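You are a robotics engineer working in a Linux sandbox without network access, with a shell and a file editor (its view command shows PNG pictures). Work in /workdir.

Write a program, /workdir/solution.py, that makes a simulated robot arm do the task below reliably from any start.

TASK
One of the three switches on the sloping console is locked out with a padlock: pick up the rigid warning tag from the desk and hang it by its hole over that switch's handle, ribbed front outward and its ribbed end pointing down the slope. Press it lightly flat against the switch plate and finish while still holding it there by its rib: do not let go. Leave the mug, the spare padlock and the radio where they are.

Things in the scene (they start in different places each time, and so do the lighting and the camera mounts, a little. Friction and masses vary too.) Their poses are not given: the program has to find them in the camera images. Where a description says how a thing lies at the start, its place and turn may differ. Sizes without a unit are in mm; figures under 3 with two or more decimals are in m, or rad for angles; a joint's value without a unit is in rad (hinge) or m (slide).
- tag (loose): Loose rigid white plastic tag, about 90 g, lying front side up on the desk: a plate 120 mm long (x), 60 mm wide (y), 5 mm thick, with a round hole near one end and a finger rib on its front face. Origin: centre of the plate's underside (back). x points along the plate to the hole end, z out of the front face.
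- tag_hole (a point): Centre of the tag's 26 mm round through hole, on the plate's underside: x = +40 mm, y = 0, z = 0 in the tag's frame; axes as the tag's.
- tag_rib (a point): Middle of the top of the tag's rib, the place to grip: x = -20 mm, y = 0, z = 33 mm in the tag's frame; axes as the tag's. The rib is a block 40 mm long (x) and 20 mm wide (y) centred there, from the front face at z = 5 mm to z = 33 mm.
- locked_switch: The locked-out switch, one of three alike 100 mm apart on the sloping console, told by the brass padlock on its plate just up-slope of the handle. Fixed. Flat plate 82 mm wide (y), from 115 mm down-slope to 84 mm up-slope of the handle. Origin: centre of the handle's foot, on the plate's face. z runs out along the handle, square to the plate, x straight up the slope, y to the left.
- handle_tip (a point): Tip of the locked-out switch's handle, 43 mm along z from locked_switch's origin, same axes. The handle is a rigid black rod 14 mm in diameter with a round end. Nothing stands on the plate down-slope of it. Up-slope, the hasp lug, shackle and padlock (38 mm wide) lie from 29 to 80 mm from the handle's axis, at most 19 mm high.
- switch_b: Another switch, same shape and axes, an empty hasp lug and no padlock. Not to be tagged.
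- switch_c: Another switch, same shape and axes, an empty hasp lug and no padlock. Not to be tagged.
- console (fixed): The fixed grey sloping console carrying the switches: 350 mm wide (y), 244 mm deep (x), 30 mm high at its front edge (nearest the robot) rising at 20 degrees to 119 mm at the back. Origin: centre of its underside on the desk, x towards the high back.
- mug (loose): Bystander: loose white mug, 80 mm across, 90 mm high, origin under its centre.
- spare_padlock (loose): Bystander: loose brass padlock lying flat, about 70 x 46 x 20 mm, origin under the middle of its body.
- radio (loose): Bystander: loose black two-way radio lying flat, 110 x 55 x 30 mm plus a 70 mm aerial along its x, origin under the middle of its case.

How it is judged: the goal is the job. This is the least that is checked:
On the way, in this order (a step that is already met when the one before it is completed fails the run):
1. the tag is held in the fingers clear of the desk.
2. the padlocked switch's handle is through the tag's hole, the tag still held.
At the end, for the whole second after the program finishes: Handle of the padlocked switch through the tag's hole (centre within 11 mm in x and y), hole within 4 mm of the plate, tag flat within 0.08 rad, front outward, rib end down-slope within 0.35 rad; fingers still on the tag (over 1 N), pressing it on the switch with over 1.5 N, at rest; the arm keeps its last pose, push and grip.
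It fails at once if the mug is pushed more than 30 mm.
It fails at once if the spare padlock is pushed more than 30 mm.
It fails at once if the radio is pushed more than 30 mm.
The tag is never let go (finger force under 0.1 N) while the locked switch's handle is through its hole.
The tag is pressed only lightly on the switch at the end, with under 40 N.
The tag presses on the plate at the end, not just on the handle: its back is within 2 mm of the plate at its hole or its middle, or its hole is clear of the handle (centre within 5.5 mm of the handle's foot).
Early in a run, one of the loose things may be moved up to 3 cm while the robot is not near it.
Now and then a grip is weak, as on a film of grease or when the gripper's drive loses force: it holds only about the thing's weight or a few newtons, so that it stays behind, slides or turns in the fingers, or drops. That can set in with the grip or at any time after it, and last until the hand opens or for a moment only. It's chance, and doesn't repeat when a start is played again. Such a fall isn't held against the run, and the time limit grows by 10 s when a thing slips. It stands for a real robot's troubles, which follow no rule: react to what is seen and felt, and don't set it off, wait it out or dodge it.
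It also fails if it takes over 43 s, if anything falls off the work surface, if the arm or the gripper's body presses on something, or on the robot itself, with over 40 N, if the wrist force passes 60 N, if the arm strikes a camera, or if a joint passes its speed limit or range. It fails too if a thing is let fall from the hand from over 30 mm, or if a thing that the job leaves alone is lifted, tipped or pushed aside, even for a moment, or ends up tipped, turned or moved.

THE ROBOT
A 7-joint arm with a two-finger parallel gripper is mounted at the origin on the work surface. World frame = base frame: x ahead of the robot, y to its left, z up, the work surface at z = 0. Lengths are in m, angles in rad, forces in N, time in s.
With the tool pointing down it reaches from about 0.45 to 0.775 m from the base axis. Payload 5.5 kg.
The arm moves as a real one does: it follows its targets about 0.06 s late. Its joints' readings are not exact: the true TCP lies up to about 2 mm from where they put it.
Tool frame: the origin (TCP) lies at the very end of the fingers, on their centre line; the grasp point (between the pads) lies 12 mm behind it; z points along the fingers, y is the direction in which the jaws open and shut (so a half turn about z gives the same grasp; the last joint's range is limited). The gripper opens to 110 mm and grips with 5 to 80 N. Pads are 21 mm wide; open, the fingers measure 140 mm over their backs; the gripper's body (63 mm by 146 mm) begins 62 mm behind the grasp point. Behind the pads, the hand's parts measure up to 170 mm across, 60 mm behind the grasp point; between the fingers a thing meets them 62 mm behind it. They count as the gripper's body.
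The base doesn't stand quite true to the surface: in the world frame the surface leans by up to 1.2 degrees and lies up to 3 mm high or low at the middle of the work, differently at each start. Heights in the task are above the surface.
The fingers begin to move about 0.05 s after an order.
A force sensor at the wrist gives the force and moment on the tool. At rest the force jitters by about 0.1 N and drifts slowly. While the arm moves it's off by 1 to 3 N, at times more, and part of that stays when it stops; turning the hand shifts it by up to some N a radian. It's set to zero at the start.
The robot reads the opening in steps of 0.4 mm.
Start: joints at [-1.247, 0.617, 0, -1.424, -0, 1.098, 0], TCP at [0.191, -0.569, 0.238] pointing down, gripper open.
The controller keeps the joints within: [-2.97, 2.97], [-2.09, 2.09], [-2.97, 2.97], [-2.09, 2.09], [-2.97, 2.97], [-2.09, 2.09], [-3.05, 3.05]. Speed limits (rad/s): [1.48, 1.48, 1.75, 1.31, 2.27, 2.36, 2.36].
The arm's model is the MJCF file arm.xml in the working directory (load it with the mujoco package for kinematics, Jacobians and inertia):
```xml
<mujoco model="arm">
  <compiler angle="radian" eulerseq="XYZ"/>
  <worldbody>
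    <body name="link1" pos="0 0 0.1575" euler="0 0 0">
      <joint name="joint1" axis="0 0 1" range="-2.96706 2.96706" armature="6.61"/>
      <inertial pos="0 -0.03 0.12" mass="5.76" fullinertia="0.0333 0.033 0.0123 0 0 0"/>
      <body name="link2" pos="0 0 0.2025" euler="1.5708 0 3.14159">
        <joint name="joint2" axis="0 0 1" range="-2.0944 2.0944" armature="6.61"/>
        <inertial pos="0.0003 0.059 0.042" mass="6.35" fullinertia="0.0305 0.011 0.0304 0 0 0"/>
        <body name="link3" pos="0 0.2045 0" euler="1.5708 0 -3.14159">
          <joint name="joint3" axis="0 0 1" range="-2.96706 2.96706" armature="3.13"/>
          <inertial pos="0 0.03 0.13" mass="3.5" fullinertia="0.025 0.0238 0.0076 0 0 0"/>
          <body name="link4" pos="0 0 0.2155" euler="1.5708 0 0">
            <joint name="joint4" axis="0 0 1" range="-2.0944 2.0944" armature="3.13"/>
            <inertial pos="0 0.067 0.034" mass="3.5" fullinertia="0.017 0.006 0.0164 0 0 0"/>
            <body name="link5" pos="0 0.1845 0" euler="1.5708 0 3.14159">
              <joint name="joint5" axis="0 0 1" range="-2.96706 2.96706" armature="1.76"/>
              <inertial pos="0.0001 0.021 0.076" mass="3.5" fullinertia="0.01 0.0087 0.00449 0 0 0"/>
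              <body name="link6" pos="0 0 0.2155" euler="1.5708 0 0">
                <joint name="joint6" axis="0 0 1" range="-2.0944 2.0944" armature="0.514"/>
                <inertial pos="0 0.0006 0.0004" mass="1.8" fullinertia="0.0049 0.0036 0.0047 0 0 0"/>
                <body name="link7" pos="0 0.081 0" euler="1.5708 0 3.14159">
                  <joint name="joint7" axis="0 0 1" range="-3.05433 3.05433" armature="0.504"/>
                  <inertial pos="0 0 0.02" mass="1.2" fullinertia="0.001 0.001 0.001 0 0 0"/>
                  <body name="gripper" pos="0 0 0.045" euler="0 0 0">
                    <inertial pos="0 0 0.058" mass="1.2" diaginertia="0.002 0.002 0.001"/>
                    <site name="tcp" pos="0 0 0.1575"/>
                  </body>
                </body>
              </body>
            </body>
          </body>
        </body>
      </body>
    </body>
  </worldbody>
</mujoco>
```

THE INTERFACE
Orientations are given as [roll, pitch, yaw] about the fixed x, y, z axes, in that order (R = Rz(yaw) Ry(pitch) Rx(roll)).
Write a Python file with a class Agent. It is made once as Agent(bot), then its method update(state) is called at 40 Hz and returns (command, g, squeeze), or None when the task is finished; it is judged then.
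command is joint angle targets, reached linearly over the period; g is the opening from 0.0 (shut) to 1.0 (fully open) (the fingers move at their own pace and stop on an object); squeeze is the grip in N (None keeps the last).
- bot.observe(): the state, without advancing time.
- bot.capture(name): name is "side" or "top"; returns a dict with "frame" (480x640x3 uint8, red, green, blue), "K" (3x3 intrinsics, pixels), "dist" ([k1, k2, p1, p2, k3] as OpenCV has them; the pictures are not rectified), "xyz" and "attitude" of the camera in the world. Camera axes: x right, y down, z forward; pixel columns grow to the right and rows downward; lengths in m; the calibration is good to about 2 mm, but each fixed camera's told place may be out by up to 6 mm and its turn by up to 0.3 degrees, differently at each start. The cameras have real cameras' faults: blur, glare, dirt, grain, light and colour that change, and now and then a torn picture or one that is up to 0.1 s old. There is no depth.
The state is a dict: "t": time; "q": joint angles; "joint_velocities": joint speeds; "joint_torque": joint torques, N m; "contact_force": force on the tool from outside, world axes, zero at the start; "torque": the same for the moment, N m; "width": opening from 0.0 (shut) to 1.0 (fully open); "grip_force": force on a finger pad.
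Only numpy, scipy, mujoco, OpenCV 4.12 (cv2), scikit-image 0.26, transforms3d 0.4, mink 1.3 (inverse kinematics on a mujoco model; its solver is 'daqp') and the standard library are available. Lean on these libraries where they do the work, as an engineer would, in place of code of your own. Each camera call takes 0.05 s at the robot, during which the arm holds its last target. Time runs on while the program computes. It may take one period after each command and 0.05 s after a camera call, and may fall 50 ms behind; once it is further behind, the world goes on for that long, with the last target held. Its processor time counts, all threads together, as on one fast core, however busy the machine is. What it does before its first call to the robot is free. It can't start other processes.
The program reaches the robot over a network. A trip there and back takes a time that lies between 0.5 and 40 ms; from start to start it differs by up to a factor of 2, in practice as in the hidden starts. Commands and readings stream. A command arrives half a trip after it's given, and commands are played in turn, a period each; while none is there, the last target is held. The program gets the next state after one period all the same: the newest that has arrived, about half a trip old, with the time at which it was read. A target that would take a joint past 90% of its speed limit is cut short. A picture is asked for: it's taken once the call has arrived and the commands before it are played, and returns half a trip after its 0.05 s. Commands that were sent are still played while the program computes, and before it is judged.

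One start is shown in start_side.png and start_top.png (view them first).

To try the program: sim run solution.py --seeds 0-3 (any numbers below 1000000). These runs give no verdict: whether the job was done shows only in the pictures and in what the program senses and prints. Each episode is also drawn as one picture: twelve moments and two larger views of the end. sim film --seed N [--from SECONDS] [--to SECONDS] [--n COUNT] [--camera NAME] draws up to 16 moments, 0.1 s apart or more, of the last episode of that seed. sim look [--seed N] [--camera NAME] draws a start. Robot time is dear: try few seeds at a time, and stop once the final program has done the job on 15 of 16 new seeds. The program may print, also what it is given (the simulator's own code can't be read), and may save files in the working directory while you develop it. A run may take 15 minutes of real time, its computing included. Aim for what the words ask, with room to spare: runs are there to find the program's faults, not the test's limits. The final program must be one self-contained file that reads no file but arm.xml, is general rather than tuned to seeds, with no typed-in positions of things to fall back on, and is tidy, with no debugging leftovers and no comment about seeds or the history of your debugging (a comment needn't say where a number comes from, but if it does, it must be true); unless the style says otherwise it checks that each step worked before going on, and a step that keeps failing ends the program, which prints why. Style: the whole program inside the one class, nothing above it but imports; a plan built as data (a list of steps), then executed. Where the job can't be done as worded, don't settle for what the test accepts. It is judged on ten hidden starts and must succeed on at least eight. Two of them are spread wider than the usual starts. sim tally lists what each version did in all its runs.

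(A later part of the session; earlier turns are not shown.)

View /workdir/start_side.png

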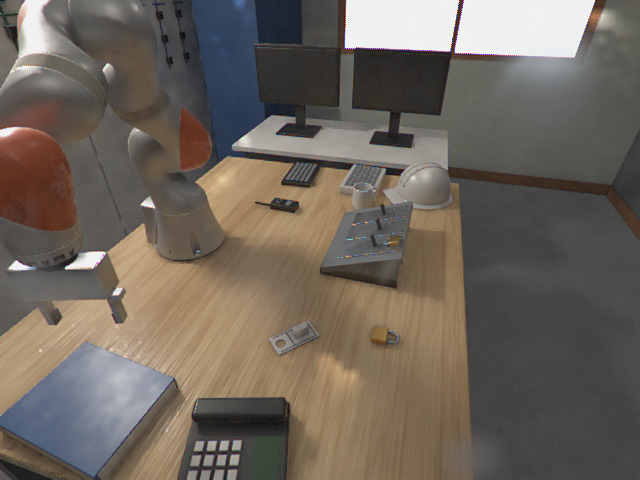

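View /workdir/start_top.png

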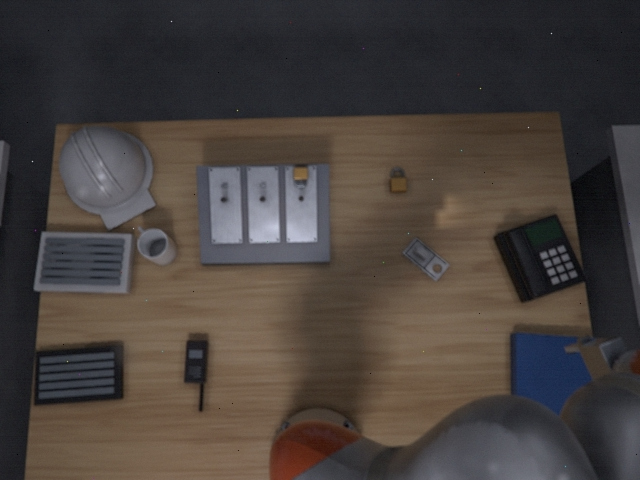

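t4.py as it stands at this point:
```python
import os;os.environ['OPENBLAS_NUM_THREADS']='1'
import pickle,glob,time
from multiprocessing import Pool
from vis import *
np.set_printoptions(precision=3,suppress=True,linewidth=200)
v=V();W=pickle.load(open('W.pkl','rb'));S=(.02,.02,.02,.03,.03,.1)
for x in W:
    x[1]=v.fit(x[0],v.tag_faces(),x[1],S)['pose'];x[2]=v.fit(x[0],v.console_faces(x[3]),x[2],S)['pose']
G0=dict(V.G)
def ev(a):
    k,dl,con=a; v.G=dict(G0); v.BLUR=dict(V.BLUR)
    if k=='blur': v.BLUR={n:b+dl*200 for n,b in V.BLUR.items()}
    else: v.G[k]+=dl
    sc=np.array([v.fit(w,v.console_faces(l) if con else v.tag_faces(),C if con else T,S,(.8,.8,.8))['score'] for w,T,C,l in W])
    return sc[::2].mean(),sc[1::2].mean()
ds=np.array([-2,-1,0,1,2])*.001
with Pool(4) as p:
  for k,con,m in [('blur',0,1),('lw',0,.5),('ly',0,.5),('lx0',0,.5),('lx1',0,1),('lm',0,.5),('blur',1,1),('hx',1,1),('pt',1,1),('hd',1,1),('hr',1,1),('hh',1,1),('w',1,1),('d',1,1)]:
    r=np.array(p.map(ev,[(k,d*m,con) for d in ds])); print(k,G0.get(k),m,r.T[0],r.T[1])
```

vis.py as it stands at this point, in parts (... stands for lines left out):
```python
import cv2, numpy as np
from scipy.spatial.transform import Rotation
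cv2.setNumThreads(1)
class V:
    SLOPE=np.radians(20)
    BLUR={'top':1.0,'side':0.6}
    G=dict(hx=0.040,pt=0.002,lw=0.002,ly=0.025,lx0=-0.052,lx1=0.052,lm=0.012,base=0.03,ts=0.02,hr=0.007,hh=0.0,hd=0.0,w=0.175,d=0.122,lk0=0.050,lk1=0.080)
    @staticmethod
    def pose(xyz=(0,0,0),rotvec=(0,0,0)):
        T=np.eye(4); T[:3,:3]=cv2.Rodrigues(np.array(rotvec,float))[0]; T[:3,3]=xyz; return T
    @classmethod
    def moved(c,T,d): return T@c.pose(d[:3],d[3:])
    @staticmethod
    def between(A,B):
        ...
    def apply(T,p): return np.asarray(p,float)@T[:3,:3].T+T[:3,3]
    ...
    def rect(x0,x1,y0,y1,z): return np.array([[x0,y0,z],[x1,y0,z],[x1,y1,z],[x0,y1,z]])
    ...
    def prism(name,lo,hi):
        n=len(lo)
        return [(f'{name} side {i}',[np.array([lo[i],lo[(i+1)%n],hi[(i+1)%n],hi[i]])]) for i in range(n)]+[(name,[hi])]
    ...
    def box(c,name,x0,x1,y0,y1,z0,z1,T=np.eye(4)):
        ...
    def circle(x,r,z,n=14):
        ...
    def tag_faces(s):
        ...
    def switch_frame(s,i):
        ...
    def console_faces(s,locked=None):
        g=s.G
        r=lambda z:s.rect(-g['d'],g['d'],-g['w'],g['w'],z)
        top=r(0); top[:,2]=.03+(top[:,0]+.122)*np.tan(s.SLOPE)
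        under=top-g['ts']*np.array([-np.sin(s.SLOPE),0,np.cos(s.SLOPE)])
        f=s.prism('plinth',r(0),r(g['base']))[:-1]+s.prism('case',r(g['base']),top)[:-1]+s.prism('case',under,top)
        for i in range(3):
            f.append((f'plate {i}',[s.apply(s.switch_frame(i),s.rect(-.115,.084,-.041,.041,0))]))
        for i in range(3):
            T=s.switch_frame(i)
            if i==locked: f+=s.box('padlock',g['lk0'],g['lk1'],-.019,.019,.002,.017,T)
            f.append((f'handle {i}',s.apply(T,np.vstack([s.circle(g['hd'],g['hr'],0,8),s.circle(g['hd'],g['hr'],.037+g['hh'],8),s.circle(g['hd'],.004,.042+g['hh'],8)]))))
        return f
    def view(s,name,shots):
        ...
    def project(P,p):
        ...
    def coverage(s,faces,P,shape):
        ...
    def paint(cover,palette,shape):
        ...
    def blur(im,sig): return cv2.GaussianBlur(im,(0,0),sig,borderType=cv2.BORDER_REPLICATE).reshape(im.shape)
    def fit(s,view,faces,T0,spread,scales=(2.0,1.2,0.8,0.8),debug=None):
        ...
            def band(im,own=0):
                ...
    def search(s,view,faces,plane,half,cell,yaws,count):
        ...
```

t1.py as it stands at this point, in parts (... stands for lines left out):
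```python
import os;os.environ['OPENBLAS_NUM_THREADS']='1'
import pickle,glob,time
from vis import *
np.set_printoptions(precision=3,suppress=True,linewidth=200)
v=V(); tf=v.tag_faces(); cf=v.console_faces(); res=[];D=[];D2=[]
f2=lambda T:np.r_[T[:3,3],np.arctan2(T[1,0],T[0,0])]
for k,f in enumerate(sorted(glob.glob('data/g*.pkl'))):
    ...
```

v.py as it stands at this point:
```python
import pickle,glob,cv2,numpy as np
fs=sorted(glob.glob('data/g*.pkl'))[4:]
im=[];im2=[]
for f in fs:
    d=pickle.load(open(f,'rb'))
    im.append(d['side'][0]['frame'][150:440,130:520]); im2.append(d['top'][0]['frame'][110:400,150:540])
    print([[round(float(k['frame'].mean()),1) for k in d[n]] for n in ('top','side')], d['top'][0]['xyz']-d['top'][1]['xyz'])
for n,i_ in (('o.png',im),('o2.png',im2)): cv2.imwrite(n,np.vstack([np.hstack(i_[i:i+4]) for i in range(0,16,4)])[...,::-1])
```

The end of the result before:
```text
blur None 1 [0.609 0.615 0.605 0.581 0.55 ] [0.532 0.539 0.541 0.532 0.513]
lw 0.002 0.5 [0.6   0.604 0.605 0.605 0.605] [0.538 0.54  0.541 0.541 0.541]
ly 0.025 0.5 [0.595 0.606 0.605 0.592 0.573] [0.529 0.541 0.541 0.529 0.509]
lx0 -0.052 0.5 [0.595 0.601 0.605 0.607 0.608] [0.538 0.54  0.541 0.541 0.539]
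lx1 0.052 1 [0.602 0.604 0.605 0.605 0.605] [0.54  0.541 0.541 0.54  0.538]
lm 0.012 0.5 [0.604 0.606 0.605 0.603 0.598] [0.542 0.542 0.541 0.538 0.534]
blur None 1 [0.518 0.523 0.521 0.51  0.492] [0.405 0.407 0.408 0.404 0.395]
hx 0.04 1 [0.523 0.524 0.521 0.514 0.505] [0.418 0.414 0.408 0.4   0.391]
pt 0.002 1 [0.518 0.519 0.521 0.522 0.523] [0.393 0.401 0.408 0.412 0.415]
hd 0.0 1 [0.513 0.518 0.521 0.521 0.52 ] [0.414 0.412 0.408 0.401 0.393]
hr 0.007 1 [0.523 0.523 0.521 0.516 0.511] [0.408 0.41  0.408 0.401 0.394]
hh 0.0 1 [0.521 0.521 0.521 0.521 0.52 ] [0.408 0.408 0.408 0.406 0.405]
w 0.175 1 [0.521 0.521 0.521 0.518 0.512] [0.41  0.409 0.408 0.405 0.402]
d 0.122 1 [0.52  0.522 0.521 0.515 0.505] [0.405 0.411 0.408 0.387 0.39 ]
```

```bash
cd /workdir; sed -i "s/hx=0.040,pt=0.002/hx=0.0385,pt=0.003/; s/ly=0.025,lx0=-0.052/ly=0.0247,lx0=-0.0515/; s/lm=0.012/lm=0.0115/; s/'top':1.0,'side':0.6/'top':0.8,'side':0.55/" vis.py; sed -i "s/for k,con,m in \[.*\]:/for k,con,m in [('hx',1,.5),('pt',1,1),('hd',1,.5),('hr',1,.5),('w',1,.5),('d',1,.5)]:/" t4.py; python3 t4.py
```

```text
hx 0.0385 0.5 [0.53  0.531 0.53  0.529 0.526] [0.424 0.423 0.421 0.419 0.416]
pt 0.003 1 [0.529 0.53  0.53  0.531 0.531] [0.41  0.417 0.421 0.423 0.423]
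hd 0.0 0.5 [0.528 0.53  0.53  0.531 0.53 ] [0.423 0.423 0.421 0.419 0.416]
hr 0.007 0.5 [0.532 0.531 0.53  0.529 0.526] [0.424 0.423 0.421 0.418 0.414]
w 0.175 0.5 [0.531 0.531 0.53  0.529 0.527] [0.423 0.422 0.421 0.42  0.419]
d 0.122 0.5 [0.529 0.53  0.53  0.529 0.526] [0.427 0.43  0.421 0.396 0.397]
```

```bash
cd /workdir; cat > solution.py <<'E'
from collections import Counter

import cv2
import mink
import mujoco
import numpy as np
from scipy.optimize import least_squares
from scipy.spatial.transform import Rotation


class Agent:
    """Hangs the warning tag over the handle of the padlocked switch and holds it there.

    The tag and the console are found by fitting drawn models to the pictures. All sightings
    and touches go into one adjustment, which also solves for the cameras' mounting errors and
    the desk's lean. Contacts are made by feel. Poses are 4x4 matrices; a small change of pose
    is (x, y, z, rotation vector) in the body's own axes.
    """

    class Fault(Exception):
        """A step's check failed; `kind` picks the remedy in the plan."""

        def __init__(self, kind, why):
            super().__init__(why)
            self.kind = kind

    # Robot
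    PERIOD = 0.025
    SPEED_LIMITS = np.array([1.48, 1.48, 1.75, 1.31, 2.27, 2.36, 2.36])
    JOINT_RANGE = np.array([2.97, 2.09, 2.97, 2.09, 2.97, 2.09, 3.05]) - 0.03
    STROKE = 0.110
    PAD_HALF_WIDTH = 0.0105
    GRASP_DEPTH = 0.012
    BLUR = {"top": 0.8, "side": 0.55}

    # Things
    SLOPE = np.radians(20)
    HANDLE_HEIGHT = 0.043
    HOLE = np.array([0.040, 0.0, 0.0])
    TAG_THICKNESS = 0.005
    RIB_WIDTH = 0.020

    # Choices
    GRIP_X = -0.017          # on the rib, between its middle and the tag's centre of mass
    OPENING = 0.048
    SQUEEZE = 45.0
    PRESS = 8.0
    LOOK_HEIGHT = 0.115      # of the fingers over the tag, for the last look before the grasp
    CARRY_HEIGHT = 0.16
    HOVER = 0.060            # of the tag over the switch plate
    TAG_SCORE = 0.36
    HELD_SCORE = 0.25
    CONSOLE_SCORE = 0.17
    TRIES = 4

    def __init__(self, bot):
        cv2.setNumThreads(1)
        self.bot = bot
        self.arm = mink.Configuration(mujoco.MjModel.from_xml_path("arm.xml"))
        self.tool_task = mink.FrameTask("tcp", "site", position_cost=1.0, orientation_cost=0.3)
        self.elbow_task = mink.PostureTask(self.arm.model, cost=[0, 0, 0.3, 0, 0, 0, 0])
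        self.elbow_task.set_target(np.zeros(7))
        self.tag_faces = self.tag_model()

        # Unknowns of the adjustment: name -> (nominal pose, prior spread of its change).
        self.bodies = {name: (np.eye(4), np.array([0.003] * 3 + [0.0025] * 3)) for name in self.BLUR}
        self.bodies["desk"] = (self.pose((0.55, 0, 0)), np.array([0, 0, 0.0025, 0.01, 0.01, 0]))
        self.estimate = {name: nominal for name, (nominal, _) in self.bodies.items()}
        self.evidence = []
        self.views = None
        self.opening = self.STROKE
        self.holding = False
        self.run = None

        self.plan = [
            ("find console", self.find_console),
            ("find tag", self.find_tag),
            ("approach", self.approach),
            ("grasp", self.grasp),
            ("lift", self.lift),
            ("present", self.present),
            ("align", self.align),
            ("thread", self.thread),
            ("press", self.press),
            ("confirm", self.confirm),
        ]
        # Kind of fault -> (steps that put it right, where the plan is taken up again).
        stand_back = ("stand back", self.stand_back)
        self.remedies = {
            "no console": ([], "find console"),
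            "no tag": ([stand_back], "find tag"),
            "slipped": ([("set down", self.set_down), stand_back], "find tag"),
            "not seated": ([("withdraw", self.withdraw)], "align"),
            "not pressed": ([], "press"),
        }

    # ------------------------------------------------------------------ execution

    def update(self, state):
        self.state = state
        if self.run is None:
            self.home = np.array(state["q"], float)
            self.command(self.home)
            self.run = self.execute()
        try:
            next(self.run)
        except StopIteration:
            return None
        return self.q, self.opening / self.STROKE, self.SQUEEZE

    def execute(self):
        queue, failures = list(self.plan), Counter()
        while queue:
            name, step = queue.pop(0)
            try:
                yield from step()
            except self.Fault as fault:
                failures[name] += 1
                print(f"{self.state['t']:.1f} s, {name}: {fault}")
                if fault.kind not in self.remedies or failures[name] >= self.TRIES:
                    print(f"Giving up at '{name}': {fault}")
                    return
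                remedy, resume = self.remedies[fault.kind]
                queue = remedy + self.plan[[n for n, _ in self.plan].index(resume):]
        print(f"{self.state['t']:.1f} s: the tag hangs on the locked switch and is held against its plate")

    # ------------------------------------------------------------------ steps

    def find_console(self):
        yield
        self.views = self.look("top", "side")
        seen = self.find(self.console_model(), self.estimate["desk"], (0.6, 0.65), 0.008,
                         np.arange(-9, 10) * 0.08, self.CONSOLE_SCORE)
        if not seen:
            raise self.Fault("no console", "the console is not in the pictures")
        brass = sum(self.brassiness(self.views[s["camera"]], s["pose"]) for s in seen)
        self.locked = int(brass.argmax())
        if np.diff(np.sort(brass))[-1] < 0.08:
            raise self.Fault("no console", "no switch clearly carries the padlock")
        faces = self.console_model(self.locked)
        seen = [self.fit(self.views[s["camera"]], faces, s["pose"], [0.02] * 6, (1.2, 0.8, 0.8)) for s in seen]
        self.add_on_desk("console", seen)
        self.backdrop = {name: view["image"] for name, view in self.views.items()}

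    def find_tag(self):
        yield
        views = self.views = self.views or self.look("top", "side")
        turns = np.arange(24) * np.pi / 12
        seen = self.find(self.tag_faces, self.estimate["desk"], (0.45, 0.8), 0.004, turns, self.TAG_SCORE)
        self.on_console = False
        if not seen:
            seen = self.find_on_console(views)
            self.on_console = True
        self.views = None
        if not seen:
            raise self.Fault("no tag", "no tag lying front side up is in the pictures")
        self.add_tag(seen)

    def approach(self):
        """Go over the tag, then look again, since it may have been moved meanwhile."""
        self.choose_grasp()
        self.opening = self.OPENING
        yield from self.swing(self.q_over_tag)
        if self.on_console:
            return
        yield from self.wait(0.1)
        view = self.look("side")["side"]
        expected = self.estimate["side"] @ self.world(self.tag)
        seen = self.find_near(view, self.tag_faces, expected, 0.004, np.arange(-4, 5) * 0.2, self.hand_mask(view))
        if seen["score"] < self.TAG_SCORE:
            if self.tag_seen_from_side:
                raise self.Fault("no tag", "the tag is no longer where it was")
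        elif np.abs(self.between(expected, seen["pose"])[[0, 1, 5]] / [0.003, 0.003, 0.05]).max() > 1:
            self.add_tag([seen])
            self.choose_grasp()
            yield from self.swing(self.q_over_tag)

    def grasp(self):
        """Straddle the rib, feel for the tag's face with the fingertips, and grip."""
        tag = self.world(self.tag)
        up = tag[:3, 2]
        goal = tag @ np.linalg.inv(self.in_hand)
        yield from self.line(self.shifted(goal, 0.04 * up))
        zero = yield from self.rest_wrench(0.1)
        yield from self.line(self.shifted(goal, 0.010 * up), speed=0.06, zero=zero)
        self.opening = self.RIB_WIDTH + 0.005
        yield from self.wait(0.35)
        zero = yield from self.rest_wrench(0.1)
        if not (yield from self.feel(-up, 0.022, 0.010, zero)):
            raise self.Fault("no tag", "the fingertips did not meet the tag")
        yield from self.ease_off(up, zero)
        self.opening = 0.0
        yield from self.wait(0.45)
        if abs(self.width() - self.RIB_WIDTH) > 0.003:
            raise self.Fault("no tag", f"the fingers shut to {1000 * self.width():.0f} mm, not on the rib")
        self.holding = True
        self.pick_pose = self.target
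        self.add_grip()

    def lift(self):
        tag = self.target @ self.estimate[self.grip]
        yield from self.line(self.shifted(self.target, self.lift_distance(tag) * tag[:3, 2]), speed=0.2)
        self.q_lifted = self.q

    def present(self):
        """Turn the tag to its final attitude and check how it sits in the fingers."""
        yield from self.swing(self.q_station, pace=0.6)
        slip = yield from self.inspect()
        if slip is None:
            raise self.Fault("slipped", "the tag is not seen where the fingers should have it")
        if slip:
            raise self.Fault("slipped", "the tag has slipped in the fingers")

    def align(self):
        """Bring the hole over the handle, and correct it with both in one picture."""
        yield from self.line(self.over_switch(self.HOVER), speed=0.35)
        yield from self.inspect()
        try:
            yield from self.line(self.over_switch(self.HANDLE_HEIGHT + 0.007))
        except self.Fault as fault:
            raise self.Fault("slipped" if fault.kind == "out of reach" else fault.kind, str(fault))

    def thread(self):
        """Lower the hole over the handle's tip; where the tag is touched tells which way to go."""
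        up = self.switch()[:3, 2]
        for _ in range(self.TRIES):
            zero = yield from self.rest_wrench(0.15)
            if not (yield from self.feel(-up, self.height() - (self.HANDLE_HEIGHT - 0.014), 0.014, zero)):
                return
            loaded = yield from self.rest_wrench(0.15)
            tag = self.tool() @ self.estimate[self.grip]
            yield from self.line(self.shifted(self.target, (self.HANDLE_HEIGHT + 0.005 - self.height()) * up))
            free = yield from self.rest_wrench(0.15)
            force, point = self.contact(loaded - free, tag)
            if np.linalg.norm(force) < 1.0:
                continue
            if np.hypot(*force[:2]) > 0.6 * abs(force[2]):
                step = 0.006 * force[:2] / np.hypot(*force[:2])
            else:
                off = point - self.HOLE[:2]
                distance = np.linalg.norm(off)
                step = off if distance > 0.017 else off * 0.010 / distance
            if np.linalg.norm(step) > 0.03:
                break
            yield from self.line(self.shifted(self.target, tag[:3, :2] @ step))
        raise self.Fault("not seated", "the handle does not enter the hole")

    def press(self):
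        """Slide down to the plate and press, yielding sideways and rocking until the tag lies flat."""
        up = self.switch()[:3, 2]
        if self.height() > 0.015:
            self.free_wrench = yield from self.rest_wrench(0.1)
        steady = 0
        for _ in range(int(7.0 / self.PERIOD)):
            tag = self.target @ self.estimate[self.grip]
            force, point = self.contact(self.wrench() - self.free_wrench, tag)
            twist = np.zeros(6)
            twist[:2] = np.clip(0.0003 * self.beyond(force[:2], 2.5 + 0.3 * abs(force[2])), -0.004, 0.004)
            if force[2] < 2.5:
                twist[2] = -np.clip(3.0 * (self.height() - 0.003), 0.005, 0.04)
                level = False
            else:
                twist[2] = np.clip(0.0003 * (force[2] - self.PRESS), -0.003, 0.006)
                off = self.beyond(point - [self.GRIP_X, 0], np.array([0.025, 0.018]))
                twist[3:5] = np.clip(np.array([2.0 * off[1], -1.5 * off[0]]), -0.04, 0.04)
                level = np.abs(off).max() < 0.006
                if self.height() > 0.012:
                    raise self.Fault("not seated", "the tag is stopped short of the plate")
            if self.height() < -0.03:
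                raise self.Fault("not seated", "the plate is not felt")
            steady = steady + 1 if level and abs(force[2] - self.PRESS) < 1.5 else 0
            if steady * self.PERIOD >= 0.3:
                return
            yield from self.step_to(self.moved(tag, twist * self.PERIOD) @ np.linalg.inv(self.estimate[self.grip]))
        raise self.Fault("not seated", "the tag does not settle flat on the plate")

    def confirm(self):
        """Check by eye that the tag lies on the switch, and by feel that it is still pressed."""
        view = self.look("side")["side"]
        seated = self.estimate["side"] @ self.switch() @ self.pose(-self.HOLE)
        seen = self.fit_held(view, self.estimate["side"] @ self.tool() @ self.estimate[self.grip])
        off = self.between(seated, seen["pose"])
        if seen["score"] > self.HELD_SCORE and (np.abs(off[:3]).max() > 0.015 or abs(off[4]) > 0.1):
            raise self.Fault("not seated", "the tag is seen not to lie flat over the handle")
        wrench = yield from self.rest_wrench(0.2)
        push = (wrench - self.free_wrench)[:3] @ self.switch()[:3, 2]
        if not 0.6 * self.PRESS < push < 2 * self.PRESS:
            raise self.Fault("not pressed", f"the push has changed to {push:.1f} N")

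    def withdraw(self):
        up = self.switch()[:3, 2]
        yield from self.line(self.shifted(self.target, (self.HOVER - self.height()) * up), speed=0.08)

    def set_down(self):
        """Put the tag back where it was picked up, so that it can be gripped afresh."""
        up = (self.pick_pose @ self.in_hand)[:3, 2]
        yield from self.line(self.shifted(self.target, [0, 0, 0.02]))
        yield from self.line(self.shifted(self.forward(self.q_station), [0, 0, 0.02]), speed=0.35)
        yield from self.swing(self.q_lifted, pace=0.6)
        yield from self.line(self.shifted(self.pick_pose, 0.05 * up), speed=0.2)
        zero = yield from self.rest_wrench(0.1)
        yield from self.feel(-up, 0.042, 0.025, zero)
        yield from self.feel(-up, self.between(self.pick_pose, self.target)[:3] @ self.in_hand[:3, 2], 0.01, zero)
        self.holding = False

    def stand_back(self):
        """Open the empty hand and take the arm out of the cameras' way."""
        self.holding = False
        self.opening = max(self.opening, self.OPENING)
        if np.abs(self.q - self.home).max() > 0.01:
            yield from self.wait(0.25)
            rise = max(self.CARRY_HEIGHT - self.target[2, 3], 0.0)
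            yield from self.line(self.shifted(self.target, [0, 0, rise]), speed=0.3)
            yield from self.swing(np.r_[self.home[:6], self.q[6]])
            self.home = self.q
        yield from self.wait(0.1)

    # ------------------------------------------------------------------ grasp and goal poses

    def world(self, name):
        return self.estimate["desk"] @ self.estimate[name]

    def switch(self):
        return self.world("console") @ self.switch_frame(self.locked)

    def over_switch(self, height, in_hand=None, across=0.0):
        """Tool pose that puts the hole on the handle's axis, `height` over the plate."""
        in_hand = self.estimate[self.grip] if in_hand is None else in_hand
        return self.switch() @ self.pose([0, across, height] - self.HOLE) @ np.linalg.inv(in_hand)

    def height(self):
        """Commanded height of the hole over the switch plate."""
        return self.apply(np.linalg.inv(self.switch()) @ self.target @ self.estimate[self.grip], self.HOLE)[2]

    def lift_distance(self, tag):
        return max(self.CARRY_HEIGHT - tag[2, 3], self.HOVER + 0.02)

    def grasp_pose(self, lean, flip):
        """Tool in the tag's frame, leaning towards the hole, the fingertips on the tag's face."""
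        tip = [self.GRIP_X - self.GRASP_DEPTH * np.sin(lean), 0, self.TAG_THICKNESS + self.tip_dip(lean)]
        return self.pose(tip, (0, lean + np.pi, 0)) @ self.pose(rotvec=(0, 0, flip * np.pi))

    def tip_dip(self, lean):
        return self.PAD_HALF_WIDTH * abs(np.sin(lean))

    def choose_grasp(self):
        """Take the most upright grasp with which the arm reaches every pose of the job.

        A hand square to a near console would fold the elbow past its stop; leaning it in the
        grasp keeps the wrist further out.
        """
        tag = self.world(self.tag)
        side = np.sign(self.apply(np.linalg.inv(self.world("console")), tag[:3, 3])[1])
        across = 0.0 if self.on_console else 0.38 * side - self.switch_frame(self.locked)[1, 3]
        station_height = self.HOVER + (0.03 if self.on_console else 0.0)
        over_height = self.HOVER + 0.04 if self.on_console else self.LOOK_HEIGHT
        for margin in (0.08, 0.0):
            for lean in np.radians([0, 6, 12, 18, 24, -8]):
                options = []
                for flip in (0, 1):
                    in_hand = np.linalg.inv(self.grasp_pose(lean, flip))
                    hang = self.reach([self.over_switch(station_height, in_hand, across)]
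                                      + [self.over_switch(self.HOVER, in_hand, across * k / 4) for k in (3, 2, 1, 0)]
                                      + [self.over_switch(0.0, in_hand)], margin)
                    pick = hang and self.reach([tag @ self.pose((0, 0, h)) @ np.linalg.inv(in_hand)
                                                for h in (over_height, self.lift_distance(tag), 0.0)], margin)
                    if pick:
                        turning = max(abs(pick[0][6] - self.q[6]), 1.0) + abs(hang[0][6] - pick[0][6])
                        options.append((turning, in_hand, pick[0], hang[0]))
                if options:
                    _, self.in_hand, self.q_over_tag, self.q_station = min(options, key=lambda o: o[0])
                    self.lean = lean
                    return
        raise self.Fault("out of reach", "no grasp lets the arm reach both the tag and the switch")

    # ------------------------------------------------------------------ kinematics and motion

    def forward(self, q):
        self.arm.update(np.array(q, float))
        return self.arm.get_transform_frame_to_world("tcp", "site").as_matrix()

    def tool(self):
        return self.forward(self.state["q"])

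    def inverse(self, goal, seed):
        """Joint angles for a tool pose, or None if it is out of reach."""
        self.arm.update(np.array(seed, float))
        self.tool_task.set_target(mink.SE3.from_matrix(goal))
        for _ in range(15):
            step = mink.solve_ik(self.arm, [self.tool_task, self.elbow_task], 1.0, "daqp", damping=1e-5, limits=[])
            self.arm.integrate_inplace(step / max(1.0, np.abs(step).max() / 0.6), 1.0)
            if np.abs(self.tool_task.compute_error(self.arm)).max() < 1e-5:
                return self.arm.q.copy()
        return None

    def reach(self, goals, margin):
        """Joint angles for a chain of nearby poses, all inside the ranges; else None."""
        bearing = np.arctan2(goals[0][1, 3], goals[0][0, 3])
        q = np.r_[bearing, self.home[1:6], 0.0]
        q[6] = self.between(self.forward(q), goals[0])[5]
        chain = []
        for goal in goals:
            q = self.inverse(goal, q)
            if q is None:
                return None
            if not chain:
                q[6] = (q[6] + np.pi) % (2 * np.pi) - np.pi
            if (np.abs(q) > self.JOINT_RANGE - margin).any():
                return None
            chain.append(q)
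        return chain

    def solve(self, goal, seed):
        q = self.inverse(goal, seed)
        if q is None or (np.abs(q) > self.JOINT_RANGE).any():
            raise self.Fault("out of reach", "a pose is out of the arm's reach")
        return q

    def command(self, q):
        self.q, self.target = q, self.forward(q)

    def tick(self):
        """Let one period pass, keeping watch on the grip."""
        yield
        if self.holding and self.width() < self.RIB_WIDTH - 0.006:
            self.holding = False
            raise self.Fault("no tag", "the tag has left the fingers")

    def wait(self, seconds):
        for _ in range(round(seconds / self.PERIOD)):
            yield from self.tick()

    def step_to(self, goal):
        self.command(self.solve(goal, self.q))
        yield from self.tick()

    def follow(self, path, duration, pace, zero=None):
        """Run along evenly spaced joint waypoints, starting and stopping smoothly."""
        path = np.array(path)
        knots = np.linspace(0, 1, len(path))
        travel = np.abs(np.diff(path, axis=0)).max(0) * (len(path) - 1)
        duration = max(duration, np.pi / 2 * (travel / self.SPEED_LIMITS).max() / pace, 0.9 * np.sqrt(travel.max()), 0.15)
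        for phase in np.linspace(0, np.pi, int(duration / self.PERIOD) + 2)[1:]:
            self.command(np.array([np.interp((1 - np.cos(phase)) / 2, knots, joint) for joint in path.T]))
            try:
                yield from self.tick()
            except self.Fault:
                yield from self.brake(path, phase, duration)
                raise
            if zero is not None and np.linalg.norm((self.wrench() - zero)[:3]) > 8.0:
                self.command(np.array(self.state["q"], float))
                raise self.Fault("no tag", "the hand met something on its way down")

    def brake(self, path, phase, duration):
        """Come to rest along the path instead of stopping dead."""
        knots = np.linspace(0, 1, len(path))
        for rate in np.linspace(1, 0, 10)[1:]:
            phase = min(phase + rate * np.pi * self.PERIOD / duration, np.pi)
            self.command(np.array([np.interp((1 - np.cos(phase)) / 2, knots, joint) for joint in path.T]))
            yield

    def swing(self, q, pace=0.75):
        yield from self.follow([self.q, q], 0.0, pace)

    def line(self, goal, speed=0.15, zero=None):
        """Move the tool in a straight line, at `speed` at most."""
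        start, change = self.target, self.between(self.target, goal)
        length = np.linalg.norm(change[:3])
        path = [self.q]
        for share in np.linspace(0, 1, int(length / 0.015) + 3)[1:]:
            path.append(self.solve(self.moved(start, share * change), path[-1]))
        yield from self.follow(path, np.pi / 2 * length / speed, 0.7, zero)

    # ------------------------------------------------------------------ touch

    def width(self):
        return self.state["width"] * self.STROKE

    def wrench(self):
        return np.r_[self.state["contact_force"], self.state["torque"]]

    def rest_wrench(self, seconds):
        """Let the arm catch up with its target, then average the wrist sensor."""
        yield from self.wait(0.125)
        readings = []
        for _ in range(round(seconds / self.PERIOD)):
            yield from self.tick()
            readings.append(self.wrench())
        return np.mean(readings, axis=0)

    def contact(self, wrench, tag):
        """The force in the tag's axes, and where its line crosses the tag's back."""
        force = wrench[:3] @ tag[:3, :3]
        moment = (wrench[3:] + np.cross(self.target[:3, 3] - tag[:3, 3], wrench[:3])) @ tag[:3, :3]
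        return force, np.array([-moment[1], moment[0]]) / max(force[2], 0.5)

    def feel(self, direction, distance, speed, zero):
        """Creep along `direction`; stop and return True on touching something."""
        start = self.target
        for gone in np.arange(0, distance, speed * self.PERIOD):
            yield from self.step_to(self.shifted(start, (gone + speed * self.PERIOD) * direction))
            if np.linalg.norm((self.wrench() - zero)[:3]) > 3.0:
                lead = (self.target - self.tool())[:3, 3] @ direction
                yield from self.step_to(self.shifted(self.target, -0.5 * max(lead, 0.0) * direction))
                return True
        return False

    def ease_off(self, up, zero):
        """Back away until the touch is only just felt."""
        yield from self.wait(0.1)
        for _ in range(30):
            force = (self.wrench() - zero)[:3] @ up
            if force < 2.0:
                return
            yield from self.step_to(self.shifted(self.target, np.clip(0.0004 * force, 0.002, 0.006) * self.PERIOD * up))

    # ------------------------------------------------------------------ adjustment

    def add_body(self, name, nominal, spread):
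        name = f"{name} {len(self.bodies)}" if name in ("tag", "grip") else name
        self.bodies[name] = (nominal, np.array(spread, float))
        self.estimate[name] = nominal
        return name

    def add_sighting(self, seen, body, tool=None):
        """Record that a camera saw a body, carried by the desk or else by the tool at `tool`."""
        floor = np.array([0.0007] * 3 + [0.002 if body == "console" else 0.01] * 3)
        whiten = np.linalg.cholesky(np.linalg.inv(2 * seen["cov"] + np.diag(floor ** 2))).T
        self.evidence.append(lambda e: whiten @ self.between(
            seen["pose"], e[seen["camera"]] @ (e["desk"] if tool is None else tool) @ e[body]))

    def add_on_desk(self, name, seen, flat=True):
        first = np.linalg.inv(self.estimate[seen[0]["camera"]] @ self.estimate["desk"]) @ seen[0]["pose"]
        if flat:
            level = self.pose(np.r_[first[:2, 3], 0], (0, 0, np.arctan2(first[1, 0], first[0, 0])))
            name = self.add_body(name, level, [0.05, 0.05, 0, 0, 0, 0.3])
        else:
            name = self.add_body(name, first, [0.05, 0.05, 0.05, 0.3, 0.3, 0.3])
        for sighting in seen:
            self.add_sighting(sighting, name)
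        self.adjust()
        return name

    def add_tag(self, seen):
        self.tag = self.add_on_desk("tag", seen, flat=not self.on_console)
        self.tag_seen_from_side = any(s["camera"] == "side" for s in seen)

    def add_grip(self):
        """The jaws centre the tag and square it; along the rib it stays as it lay."""
        tool, tag = self.tool(), self.tag
        grip = self.grip = self.add_body("grip", self.in_hand, [0.02, 0.0003, 0.0007, 0.003, 0.03, 0.003])
        spread = np.array([0.001, 0.0005, 0.006])
        self.evidence.append(lambda e: self.between(e["desk"] @ e[tag], tool @ e[grip])[[0, 2, 4]] / spread)
        self.adjust()

    def adjust(self):
        """Find the poses that best agree with all the evidence and the priors."""
        spreads = np.array([spread for _, spread in self.bodies.values()])
        free = spreads > 0
        known = {}

        def poses(x):
            changes = np.zeros(spreads.shape)
            changes[free] = x * spreads[free]
            for (name, (nominal, _)), change in zip(self.bodies.items(), changes):
                key = name, change.tobytes()
                if key not in known:
                    known[key] = self.moved(nominal, change)
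                    if name in self.BLUR:
                        mount = self.pose(self.mounts[name])
                        known[key] = mount @ known[key] @ np.linalg.inv(mount)
                yield name, known[key]

        def residuals(x):
            estimate = dict(poses(x))
            return np.concatenate([x] + [item(estimate) for item in self.evidence])

        self.estimate = dict(poses(least_squares(residuals, np.zeros(free.sum()), method="lm", ftol=1e-3).x))

    def inspect(self):
        """Look at the held tag. Returns whether it has slipped, or None if it can't be made out."""
        yield from self.wait(0.2)
        view, tool = self.look("side")["side"], self.tool()
        expected = self.estimate["side"] @ tool @ self.estimate[self.grip]
        seen = self.fit_held(view, expected)
        yield from self.tick()
        if seen["score"] < self.HELD_SCORE:
            return None
        change = self.between(expected, seen["pose"])
        slipped = bool(np.abs(change[[0, 2, 4]] / [0.005, 0.005, 0.07]).max() > 1)
        if slipped:
            nominal = self.moved(self.estimate[self.grip], change * [1, 0, 1, 0, 1, 0])
            self.grip = self.add_body("grip", nominal, [0.02, 0.0003, 0.02, 0.003, 0.2, 0.003])
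        self.add_sighting(seen, self.grip, tool)
        self.adjust()
        return slipped

    # ------------------------------------------------------------------ finding things

    def look(self, *cameras):
        """Rectified median of three pictures per camera, with its projection matrix."""
        shots = [{name: self.bot.capture(name) for name in cameras} for _ in range(3)]
        views = {}
        for name in cameras:
            shot = shots[0][name]
            a, b, c = frames = [s[name]["frame"].astype(np.float32) for s in shots]
            level = np.array([frame[::4, ::4].mean() + 1 for frame in frames])
            for frame, gain in zip(frames, np.median(level) / level):
                frame *= gain
            median = np.maximum(np.minimum(a, b), np.minimum(np.maximum(a, b), c))
            K = np.array(shot["K"], float)
            mount = self.pose(shot["xyz"], Rotation.from_euler("xyz", shot["attitude"]).as_rotvec())
            views[name] = dict(name=name, image=cv2.undistort(median, K, np.array(shot["dist"], float)),
                               P=K @ np.linalg.inv(mount)[:3], xyz=mount[:3, 3])
        self.mounts = {**getattr(self, "mounts", {}), **{name: view["xyz"] for name, view in views.items()}}
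        return views

    def find(self, faces, desk, half, cell, turns, enough):
        """Sightings of a thing on the desk: the best of any camera, then the other camera's."""
        found = [self.fit_lying(view, faces, guess, cell)
                 for name, view in self.views.items()
                 for guess in self.search(view, faces, self.estimate[name] @ desk, half, cell, turns,
                                          3 if faces is self.tag_faces else 1)]
        best = max(found, key=lambda s: s["score"])
        if best["score"] < enough:
            return []
        seen = [best]
        for name, view in self.views.items():
            if name != best["camera"]:
                seen.append(self.find_near(view, faces, best["pose"], cell, [0.0]))
        spread = [0.02, 0.02, 0.01, 0.015, 0.015, 0.1]
        return [self.fit(self.views[s["camera"]], faces, s["pose"], spread, (0.8, 0.8))
                for s in seen if s["score"] >= enough]

    def find_near(self, view, faces, guess, cell, turns, hidden=None):
        size = np.abs(self.corners(faces)).max()
        guesses = [guess] + self.search(view, faces, guess, [1.7 * size + 0.07] * 2, cell, turns, 1)
        return max((self.fit_lying(view, faces, g, cell, hidden) for g in guesses), key=lambda s: s["score"])

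    def fit_lying(self, view, faces, guess, cell, hidden=None):
        scales = (4, 3, 2, 1.2, 0.8) if cell > 0.005 else (2, 1.2, 0.8, 0.8)
        return self.fit(view, faces, guess, [0.02, 0.02, 0, 0, 0, 0.3], scales, hidden)

    def find_on_console(self, views):
        return []

    def fit_held(self, view, expected):
        """Fit the tag between the jaws, where it can slide and pitch but not shift sideways."""
        hidden, behind = self.hand_mask(view), self.backdrop[view["name"]]
        spread = [0.015, 0.002, 0.015, 0.005, 0.3, 0.005]
        best = self.fit(view, self.tag_faces, expected, spread, (2, 1.2, 0.8, 0.8, 0.8), hidden, behind)
        if best["score"] < self.TAG_SCORE:
            pivot = self.pose((self.GRIP_X, 0, 0.02))
            for drop, pitch in ((0.008, 0), (0.016, 0), (0.006, 0.25), (0.006, -0.25), (0.012, 0.5), (0.012, -0.5)):
                guess = expected @ pivot @ self.pose((0, 0, -drop), (0, pitch, 0)) @ np.linalg.inv(pivot)
                other = self.fit(view, self.tag_faces, guess, spread, (3, 2, 1.2, 0.8, 0.8), hidden, behind)
                if other["score"] > best["score"] + 0.03:
                    best = other
        return best

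    def hand_mask(self, view):
        """Pixels that the fingers and the gripper's body may cover."""
        P = view["P"] @ self.estimate[view["name"]] @ self.tool()
        gap = self.width() / 2
        mask = np.zeros(view["image"].shape[:2], np.uint8)
        for x, y0, y1, z0, z1 in ((0.014, gap - 0.002, gap + 0.018, -0.075, 0.002),
                                  (0.014, -gap - 0.018, -gap + 0.002, -0.075, 0.002),
                                  (0.035, -0.08, 0.08, -0.16, -0.068)):
            corners = self.project(P, np.vstack([self.rect(-x, x, y0, y1, z) for z in (z0, z1)]))
            cv2.fillConvexPoly(mask, cv2.convexHull(corners.round().astype(np.int32)), 1)
        return mask

    def brassiness(self, view, console):
        """How much yellower than its plate each switch's padlock place is."""
        def yellow(switch, x, z):
            spot = self.project(view["P"] @ console @ self.switch_frame(switch), np.array([x, 0, z]))
            red, _, blue = cv2.getRectSubPix(view["image"], (5, 3), tuple(spot)).mean((0, 1))
            return (red - blue) / (red + blue + 10)
        return np.array([yellow(i, 0.065, 0.014) - yellow(i, -0.05, 0) for i in range(3)])

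    def search(self, view, faces, plane, half, cell, turns, count):
        """Rough poses on a plane: match the thing's outline, colourless against the wood."""
        grid = np.array([[0, cell, -half[0]], [cell, 0, -half[1]], [0, 0, 0], [0, 0, 1]])
        warp = view["P"] @ plane @ grid
        red, _, blue = cv2.split(self.blur(view["image"], 0.8))
        feature = (blue - red) / (blue + red + 20)
        if faces is self.tag_faces:
            feature += 0.15 * np.log(blue + 10)
        flat = cv2.warpPerspective(feature, warp, (int(2 * half[1] / cell), int(2 * half[0] / cell)),
                                   flags=cv2.INTER_LINEAR | cv2.WARP_INVERSE_MAP, borderMode=cv2.BORDER_REPLICATE)
        flat -= self.blur(flat, 5)
        P = np.linalg.inv(warp) @ view["P"] @ plane
        centre = self.project(P, np.zeros(3))
        turned = [self.pose(rotvec=(0, 0, turn)) for turn in turns]
        reach = int(np.abs([self.project(P @ T, self.corners(faces)) - centre for T in turned]).max() + 3)
        reach = min(reach, min(flat.shape) // 2 - 2)
        P = np.array([[1, 0, reach - centre[0]], [0, 1, reach - centre[1]], [0, 0, 1]]) @ P
        shape = (2 * reach + 1,) * 2
        palette = {name: np.float32([1]) for name, _ in faces} | {"behind": np.float32([0])}
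        matches = []
        for T in turned:
            drawn = self.paint(self.coverage(faces, P @ T, shape), palette, shape)
            matches.append(cv2.matchTemplate(flat, self.blur(drawn, 1) - self.blur(drawn, 5), cv2.TM_CCOEFF_NORMED))
        matches = np.array(matches)
        best, guesses = matches.max(0), []
        for _ in range(count):
            row, column = np.unravel_index(best.argmax(), best.shape)
            place = self.pose((grid @ [column + reach, row + reach, 1])[:3])
            guesses.append(plane @ place @ turned[matches[:, row, column].argmax()])
            cv2.circle(best, (int(column), int(row)), reach // 2, -1, -1)
        return guesses

    def fit(self, view, faces, guess, spread, scales, hidden=None, behind=None):
        """Refine a pose by drawing the model and comparing it with the band-passed picture.

        Each face's colour is solved for as well, so the light doesn't matter. `spread` is the
        prior on the change of pose (0 holds it), `hidden` masks pixels out, and `behind` is an
        earlier picture of the background. The score is the share of the contrast explained.
        """
        result = dict(camera=view["name"], pose=guess, cov=np.eye(6), score=0.0)
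        corners = self.corners(faces)
        pixels = self.project(view["P"] @ guess, corners)
        low = np.maximum(pixels.min(0).astype(int) - 12, 0)
        high = np.minimum(pixels.max(0).astype(int) + 13, view["image"].shape[1::-1])
        if (high - low).min() < 26:
            return result
        window = np.s_[low[1]:high[1], low[0]:high[0]]
        crop = view["image"][window]
        shape = crop.shape[:2]
        shown = np.ones(shape + (1,), np.float32) if hidden is None else np.float32(hidden[window] == 0)[..., None]
        ground = np.zeros_like(crop) if behind is None else (behind[window] - behind[window].mean((0, 1))) / 50
        P = np.array([[1, 0, -low[0]], [0, 1, -low[1]], [0, 0, 1]]) @ view["P"]
        spread = np.array(spread, float)
        free = np.flatnonzero(spread)
        nudges = np.diag([0.0005] * 3 + [0.0005 / np.abs(corners).max()] * 3)
        change = np.zeros(6)

        for scale in scales:
            cover = self.coverage(faces, P @ self.moved(guess, change), shape)
            names = ["behind"] + sorted({name for name, _, _ in cover} - {"behind"})
            layers = self.paint(cover, dict(zip(names, np.eye(len(names), dtype=np.float32))), shape)
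            near = cv2.dilate(np.uint8(layers[..., 0] < 0.5), np.ones((7, 7), np.uint8)) * shown[..., 0] > 0
            if near.sum() < 150:
                return result
            fine, coarse = (self.blur(shown, sigma)[near] for sigma in (scale, scale + 2))

            def band(image, lens=self.BLUR[view["name"]]):
                image = (self.blur(image, lens) if lens else image) * shown
                return self.blur(image, scale)[near] / fine - self.blur(image, scale + 2)[near] / coarse

            basis = band(np.dstack([layers[..., 1:], layers[..., :1] * ground]))
            picture = band(crop, 0)
            weight = np.ones((len(picture), 1), np.float32)

            def regress(values):
                return np.linalg.solve(basis.T @ (weight * basis) + 0.02 * np.eye(basis.shape[1], dtype=np.float32),
                                       basis.T @ (weight * values))

            for _ in range(2):
                colours = regress(picture)
                residual = picture - basis @ colours
                error = (residual ** 2).sum(1, keepdims=True)
                weight = 1 / (1 + error / (6 * np.median(error) + 1))
            palette = {name: np.float32([*colour, 0]) for name, colour in zip(names[1:], colours)}
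            palette["behind"] = np.float32([0, 0, 0, 1])
            backdrop = ground @ colours[-3:]

            def draw(faces_cover):
                image = self.paint(faces_cover, palette, shape)
                return image[..., :3] + image[..., 3:] * backdrop

            drawn = draw(cover)
            slopes = np.hstack([band(draw(self.coverage(faces, P @ self.moved(guess, change + nudges[i]), shape)) - drawn)
                                / np.float32(nudges[i, i]) for i in free])
            slopes = (slopes - basis @ regress(slopes)).reshape(-1, len(free), 3).transpose(0, 2, 1)
            # Neighbouring pixels are far from independent, hence the factor on the noise.
            noise = 30 * ((weight * error).sum() / weight.sum() / 3 + 0.3)
            weighted = (slopes * weight[..., None]).reshape(-1, len(free)) / noise
            information = weighted.T @ slopes.reshape(-1, len(free)) + np.diag(spread[free] ** -2)
            change[free] += 1.2 * np.linalg.solve(information, weighted.T @ residual.ravel() - change[free] / spread[free] ** 2)

        cov = np.diag([0.01 ** 2] * 3 + [0.02 ** 2] * 3)
        cov[np.ix_(free, free)] = np.linalg.inv(information)
        contrast = np.linalg.norm(picture - basis[:, -3:] @ regress(picture)[-3:], axis=1).mean()
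        score = (contrast - np.sqrt(error).mean()) / (contrast + 0.3)
        if "ink" in palette and palette["ink"].sum() > palette["plate"].sum():
            score = 0.0
        return dict(result, pose=self.moved(guess, change), cov=cov, score=float(score))

    # ------------------------------------------------------------------ models and drawing

    def tag_model(self):
        """Faces in drawing order: (colour name, outlines whose overlap is the face)."""
        top = self.TAG_THICKNESS
        faces = [("plate" if name == "plate" else "edge", outline)
                 for name, outline in self.box("plate", -0.06, 0.06, -0.03, 0.03, 0, top)]
        printed_lines = ((-0.052, 0.052, 0.0237, 0.0257), (-0.052, 0.052, -0.0257, -0.0237),
                         (-0.0525, -0.0505, -0.0247, 0.0247), (0.0105, 0.0125, -0.0247, 0.0247))
        faces += [("ink", [self.rect(*line, top)]) for line in printed_lines]
        upper, lower = (self.circle(0.0132, z, 14) + self.HOLE for z in (top, 0))
        faces += [("bore", [upper]), ("behind", [upper, lower])]
        return faces + self.box("rib", -0.04, 0, -0.01, 0.01, top, 0.033)

    def switch_frame(self, index):
        """A switch in the console's frame, counted from the left."""
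        x, plate = 0.038, 0.004
        on_slope = self.pose((x, 0.1 * (1 - index), 0.03 + (x + 0.122) * np.tan(self.SLOPE)), (0, -self.SLOPE, 0))
        return on_slope @ self.pose((0, 0, plate))

    def console_model(self, locked=None):
        """As tag_model; a handle is given as a cloud of points, drawn as their hull."""
        foot, plinth, top = (self.rect(-0.1217, 0.1217, -0.175, 0.175, z) for z in (0, 0.03, 0.03))
        top[:, 2] += (top[:, 0] + 0.122) * np.tan(self.SLOPE)
        under_slab = top - 0.02 * self.switch_frame(0)[:3, 2]
        faces = (self.prism("plinth", foot, plinth)[:-1] + self.prism("case", plinth, top)[:-1]
                 + self.prism("case", under_slab, top))
        frames = [self.switch_frame(i) for i in range(3)]
        faces += [(f"plate {i}", [self.apply(T, self.rect(-0.115, 0.084, -0.041, 0.041, 0))]) for i, T in enumerate(frames)]
        rod = np.vstack([self.circle(r, z, 8) for r, z in ((0.0068, 0), (0.0068, 0.037), (0.004, 0.042))])
        for i, T in enumerate(frames):
            if i == locked:
                faces += [(name, [self.apply(T, outline[0])])
                          for name, outline in self.box("padlock", 0.05, 0.08, -0.019, 0.019, 0.002, 0.017)]
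            faces.append((f"handle {i}", self.apply(T, rod)))
        return faces

    def coverage(self, faces, P, shape):
        """For each face turned to the camera: its name, pixel window and anti-aliased cover."""
        cover = []
        for name, outlines in faces:
            if isinstance(outlines, np.ndarray):
                cloud = self.project(P, outlines)
                polygons = [cloud[cv2.convexHull(np.float32(cloud), clockwise=True, returnPoints=False)[:, 0]]]
            else:
                polygons = [self.project(P, outline) for outline in outlines]
            starts = np.concatenate(polygons)
            edges = np.concatenate([part for p in polygons for part in (p[1:], p[:1])]) - starts
            if starts[:, 0] @ edges[:, 1] - starts[:, 1] @ edges[:, 0] > -0.2:
                continue
            x0, y0 = np.maximum(starts.min(0).astype(int), 0)
            x1, y1 = np.minimum(starts.max(0).astype(int) + 2, shape[::-1])
            if x1 <= x0 or y1 <= y0:
                continue
            edges /= np.hypot(edges[:, :1], edges[:, 1:]) + 1e-9
            across = np.float32(edges[:, 1:] * (np.arange(x0, x1) - starts[:, :1]) + 0.5)
            down = np.float32(edges[:, :1] * (starts[:, 1:] - np.arange(y0, y1)))
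            inside = (across[:, None, :] + down[:, :, None]).clip(0, 1)
            if len(inside) == 4:
                alpha = np.maximum(inside[:2] + inside[2:] - 1, 0).prod(0)
            else:
                alpha = inside.min(0)
            cover.append((name, np.s_[y0:y1, x0:x1], alpha[..., None]))
        return cover

    @staticmethod
    def paint(cover, palette, shape):
        image = np.tile(palette["behind"], shape + (1,))
        for name, window, alpha in cover:
            if name in palette:
                image[window] += alpha * (palette[name] - image[window])
        return image

    @staticmethod
    def blur(image, sigma):
        return cv2.GaussianBlur(image, (0, 0), sigma, borderType=cv2.BORDER_REPLICATE).reshape(image.shape)

    # ------------------------------------------------------------------ geometry

    @staticmethod
    def rect(x0, x1, y0, y1, z):
        return np.array([[x0, y0, z], [x1, y0, z], [x1, y1, z], [x0, y1, z]], float)

    @staticmethod
    def circle(radius, z, sides):
        angles = np.arange(sides) * 2 * np.pi / sides
        return np.c_[radius * np.cos(angles), radius * np.sin(angles), np.full(sides, z)]

    @staticmethod
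    def prism(name, low, high):
        sides = [(f"{name} side {i}", [np.array([low[i - 1], low[i], high[i], high[i - 1]])]) for i in range(4)]
        return sides + [(name, [high])]

    def box(self, name, x0, x1, y0, y1, z0, z1):
        return self.prism(name, self.rect(x0, x1, y0, y1, z0), self.rect(x0, x1, y0, y1, z1))

    @staticmethod
    def corners(faces):
        return np.vstack([np.vstack(outlines) for _, outlines in faces])

    @staticmethod
    def pose(xyz=(0, 0, 0), rotvec=(0, 0, 0)):
        T = np.eye(4)
        T[:3, :3] = cv2.Rodrigues(np.array(rotvec, float))[0]
        T[:3, 3] = xyz
        return T

    def moved(self, T, change):
        return T @ self.pose(change[:3], change[3:])

    def shifted(self, T, offset):
        return self.pose(offset) @ T

    @staticmethod
    def between(A, B):
        """The change that moves pose A to pose B."""
        back = A[:3, :3].T
        quaternion, rotvec = np.empty(4), np.empty(3)
        mujoco.mju_mat2Quat(quaternion, (back @ B[:3, :3]).ravel())
        mujoco.mju_quat2Vel(rotvec, quaternion, 1.0)
        return np.concatenate([back @ (B[:3, 3] - A[:3, 3]), rotvec])

    @staticmethod
    def apply(T, points):
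        return points @ T[:3, :3].T + T[:3, 3]

    @staticmethod
    def project(P, points):
        pixels = points @ P[:, :3].T + P[:, 3]
        return pixels[..., :2] / pixels[..., 2:]

    @staticmethod
    def beyond(value, band):
        """The part of a value outside a dead band."""
        return value - np.clip(value, -band, band)
E
cat > t5.py <<'E'
import os;os.environ['OPENBLAS_NUM_THREADS']='1'
import pickle,glob,time,numpy as np
from solution import Agent
np.set_printoptions(precision=3,suppress=True,linewidth=200)
class Bot:
    def __init__(s,d): s.d=d;s.i={'top':0,'side':0}
    def capture(s,n): s.i[n]+=1; return s.d[n][s.i[n]%3]
class A(Agent):
    def add_sighting(s,seen,b,tool=None): print(b[:3],seen['camera'],round(seen['score'],2),end=' | '); super().add_sighting(seen,b,tool)
    def brassiness(s,*a): r=super().brassiness(*a); s.br=getattr(s,'br',0)+r; return r
    def fit_lying(s,v,f,*a):
        r=super().fit_lying(v,f,*a); s.sc=getattr(s,'sc',[])+[r['score']]; return r
f2=lambda T:np.r_[T[:3,3],np.arctan2(T[1,0],T[0,0])]
for k,f in enumerate(sorted(glob.glob('data/g*.pkl'))):
    d=pickle.load(open(f,'rb')); a=A(Bot(d)); a.state=d['st']; a.home=d['st']['q']; a.command(a.home)
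    t=time.process_time(); list(a.find_console()); t1=time.process_time(); list(a.find_tag()); t2=time.process_time(); a.choose_grasp(); t3=time.process_time()
    print('\n  ',k,np.array([t1-t,t2-t1,t3-t2]),a.locked,a.br,'lean',round(np.degrees(a.lean)),'q7',a.q_over_tag[6].round(2),a.q_station[6].round(2),f2(a.world(a.tag)),a.between(a.bodies['desk'][0],a.estimate['desk'])[2:5],'\n   ',np.array(a.sc).round(2))
E
python3 t5.py
```

```text
con top 0.45 | con side 0.34 | tag top 0.62 | tag side 0.57 | 
   0 [1.162 0.596 0.019] 2 [0.025 0.035 0.702] lean 0 q7 -1.44 -0.9 [ 0.571 -0.383  0.002  0.833] [-0.001 -0.01  -0.001] 
    [0.42 0.28 0.27 0.27 0.59 0.1  0.   0.57 0.26 0.12 0.57 0.57]
con top 0.41 | con side 0.35 | tag top 0.6 | tag side 0.55 | 
   1 [1.491 0.774 0.017] 1 [-0.002  0.697  0.013] lean 12 q7 0.13 -0.5 [ 0.549 -0.257 -0.005 -0.612] [-0.002  0.012 -0.005] 
    [0.38 0.31 0.31 0.31 0.6  0.   0.   0.55 0.17 0.16 0.55 0.55]
con top 0.61 | con side 0.55 | tag side 0.61 | tag top 0.6 | 
   2 [2.027 0.569 0.01 ] 0 [0.672 0.001 0.   ] lean 0 q7 -1.02 -0.9 [ 0.447 -0.462  0.     0.221] [-0.003 -0.003  0.021] 
    [0.55 0.49 0.49 0.49 0.59 0.1  0.15 0.61 0.19 0.13 0.15 0.59]
con top 0.52 | con side 0.5 | tag top 0.63 | tag side 0.62 | 
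   3 [2.127 0.69  0.026] 1 [-0.002  0.284 -0.004] lean 18 q7 1.12 -0.48 [ 0.595 -0.253 -0.002 -1.809] [ 0.001  0.012 -0.001] 
    [0.51 0.44 0.44 0.44 0.63 0.   0.   0.62 0.25 0.35 0.62 0.62]
con top 0.64 | con side 0.33 | tag side 0.57 | tag top 0.56 | 
   4 [1.764 0.583 0.021] 1 [0.006 0.672 0.006] lean 18 q7 0.25 -0.48 [ 0.553 -0.329  0.001 -0.835] [ 0.001 -0.001  0.011] 
    [0.61 0.31 0.31 0.31 0.56 0.13 0.11 0.57 0.   0.21 0.56 0.56]
con top 0.61 | con side 0.3 | tag top 0.67 | tag side 0.51 | 
   5 [2.524 0.652 0.009] 0 [0.743 0.022 0.04 ] lean 0 q7 0.88 -0.77 [ 0.596 -0.306 -0.001 -1.328] [-0.001 -0.003  0.014] 
    [0.57 0.28 0.28 0.28 0.67 0.   0.19 0.5  0.2  0.   0.5  0.51]
con top 0.45 | con side 0.43 | tag top 0.55 | tag side 0.52 | 
   6 [2.284 0.584 0.021] 2 [-0.006  0.023  0.584] lean 24 q7 0.16 -0.4 [ 0.456 -0.192  0.001 -0.64 ] [ 0.001 -0.001 -0.002] 
    [0.42 0.4  0.4  0.4  0.55 0.   0.06 0.51 0.23 0.09 0.51 0.51]
con top 0.59 | con side 0.47 | tag top 0.65 | tag side 0.51 | 
   7 [1.613 0.641 0.01 ] 1 [-0.     0.342  0.01 ] lean 6 q7 -1.88 -0.51 [ 0.448 -0.398 -0.012  1.224] [-0.003  0.019 -0.013] 
    [0.57 0.41 0.41 0.41 0.64 0.07 0.16 0.51 0.11 0.1  0.48 0.5 ]
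con top 0.54 | con side 0.52 | tag top 0.61 | tag side 0.57 | 
   8 [1.646 0.57  0.007] 0 [ 0.335 -0.005 -0.   ] lean 0 q7 0.74 -0.81 [ 0.435 -0.419 -0.001 -1.475] [-0.003 -0.     0.011] 
    [0.52 0.47 0.47 0.48 0.59 0.   0.14 0.57 0.31 0.12 0.   0.57]
con top 0.56 | con side 0.39 | tag top 0.64 | tag side 0.58 | 
Traceback (most recent call last):
  File "/workdir/t5.py", line 16, in <module>
    t=time.process_time(); list(a.find_console()); t1=time.process_time(); list(a.find_tag()); t2=time.process_time(); a.choose_grasp(); t3=time.process_time()
                                                                                                                       ~~~~~~~~~~~~~~^^
  File "/workdir/solution.py", line 374, in choose_grasp
    raise self.Fault("out of reach", "no grasp lets the arm reach both the tag and the switch")
solution.Agent.Fault: no grasp lets the arm reach both the tag and the switch
```

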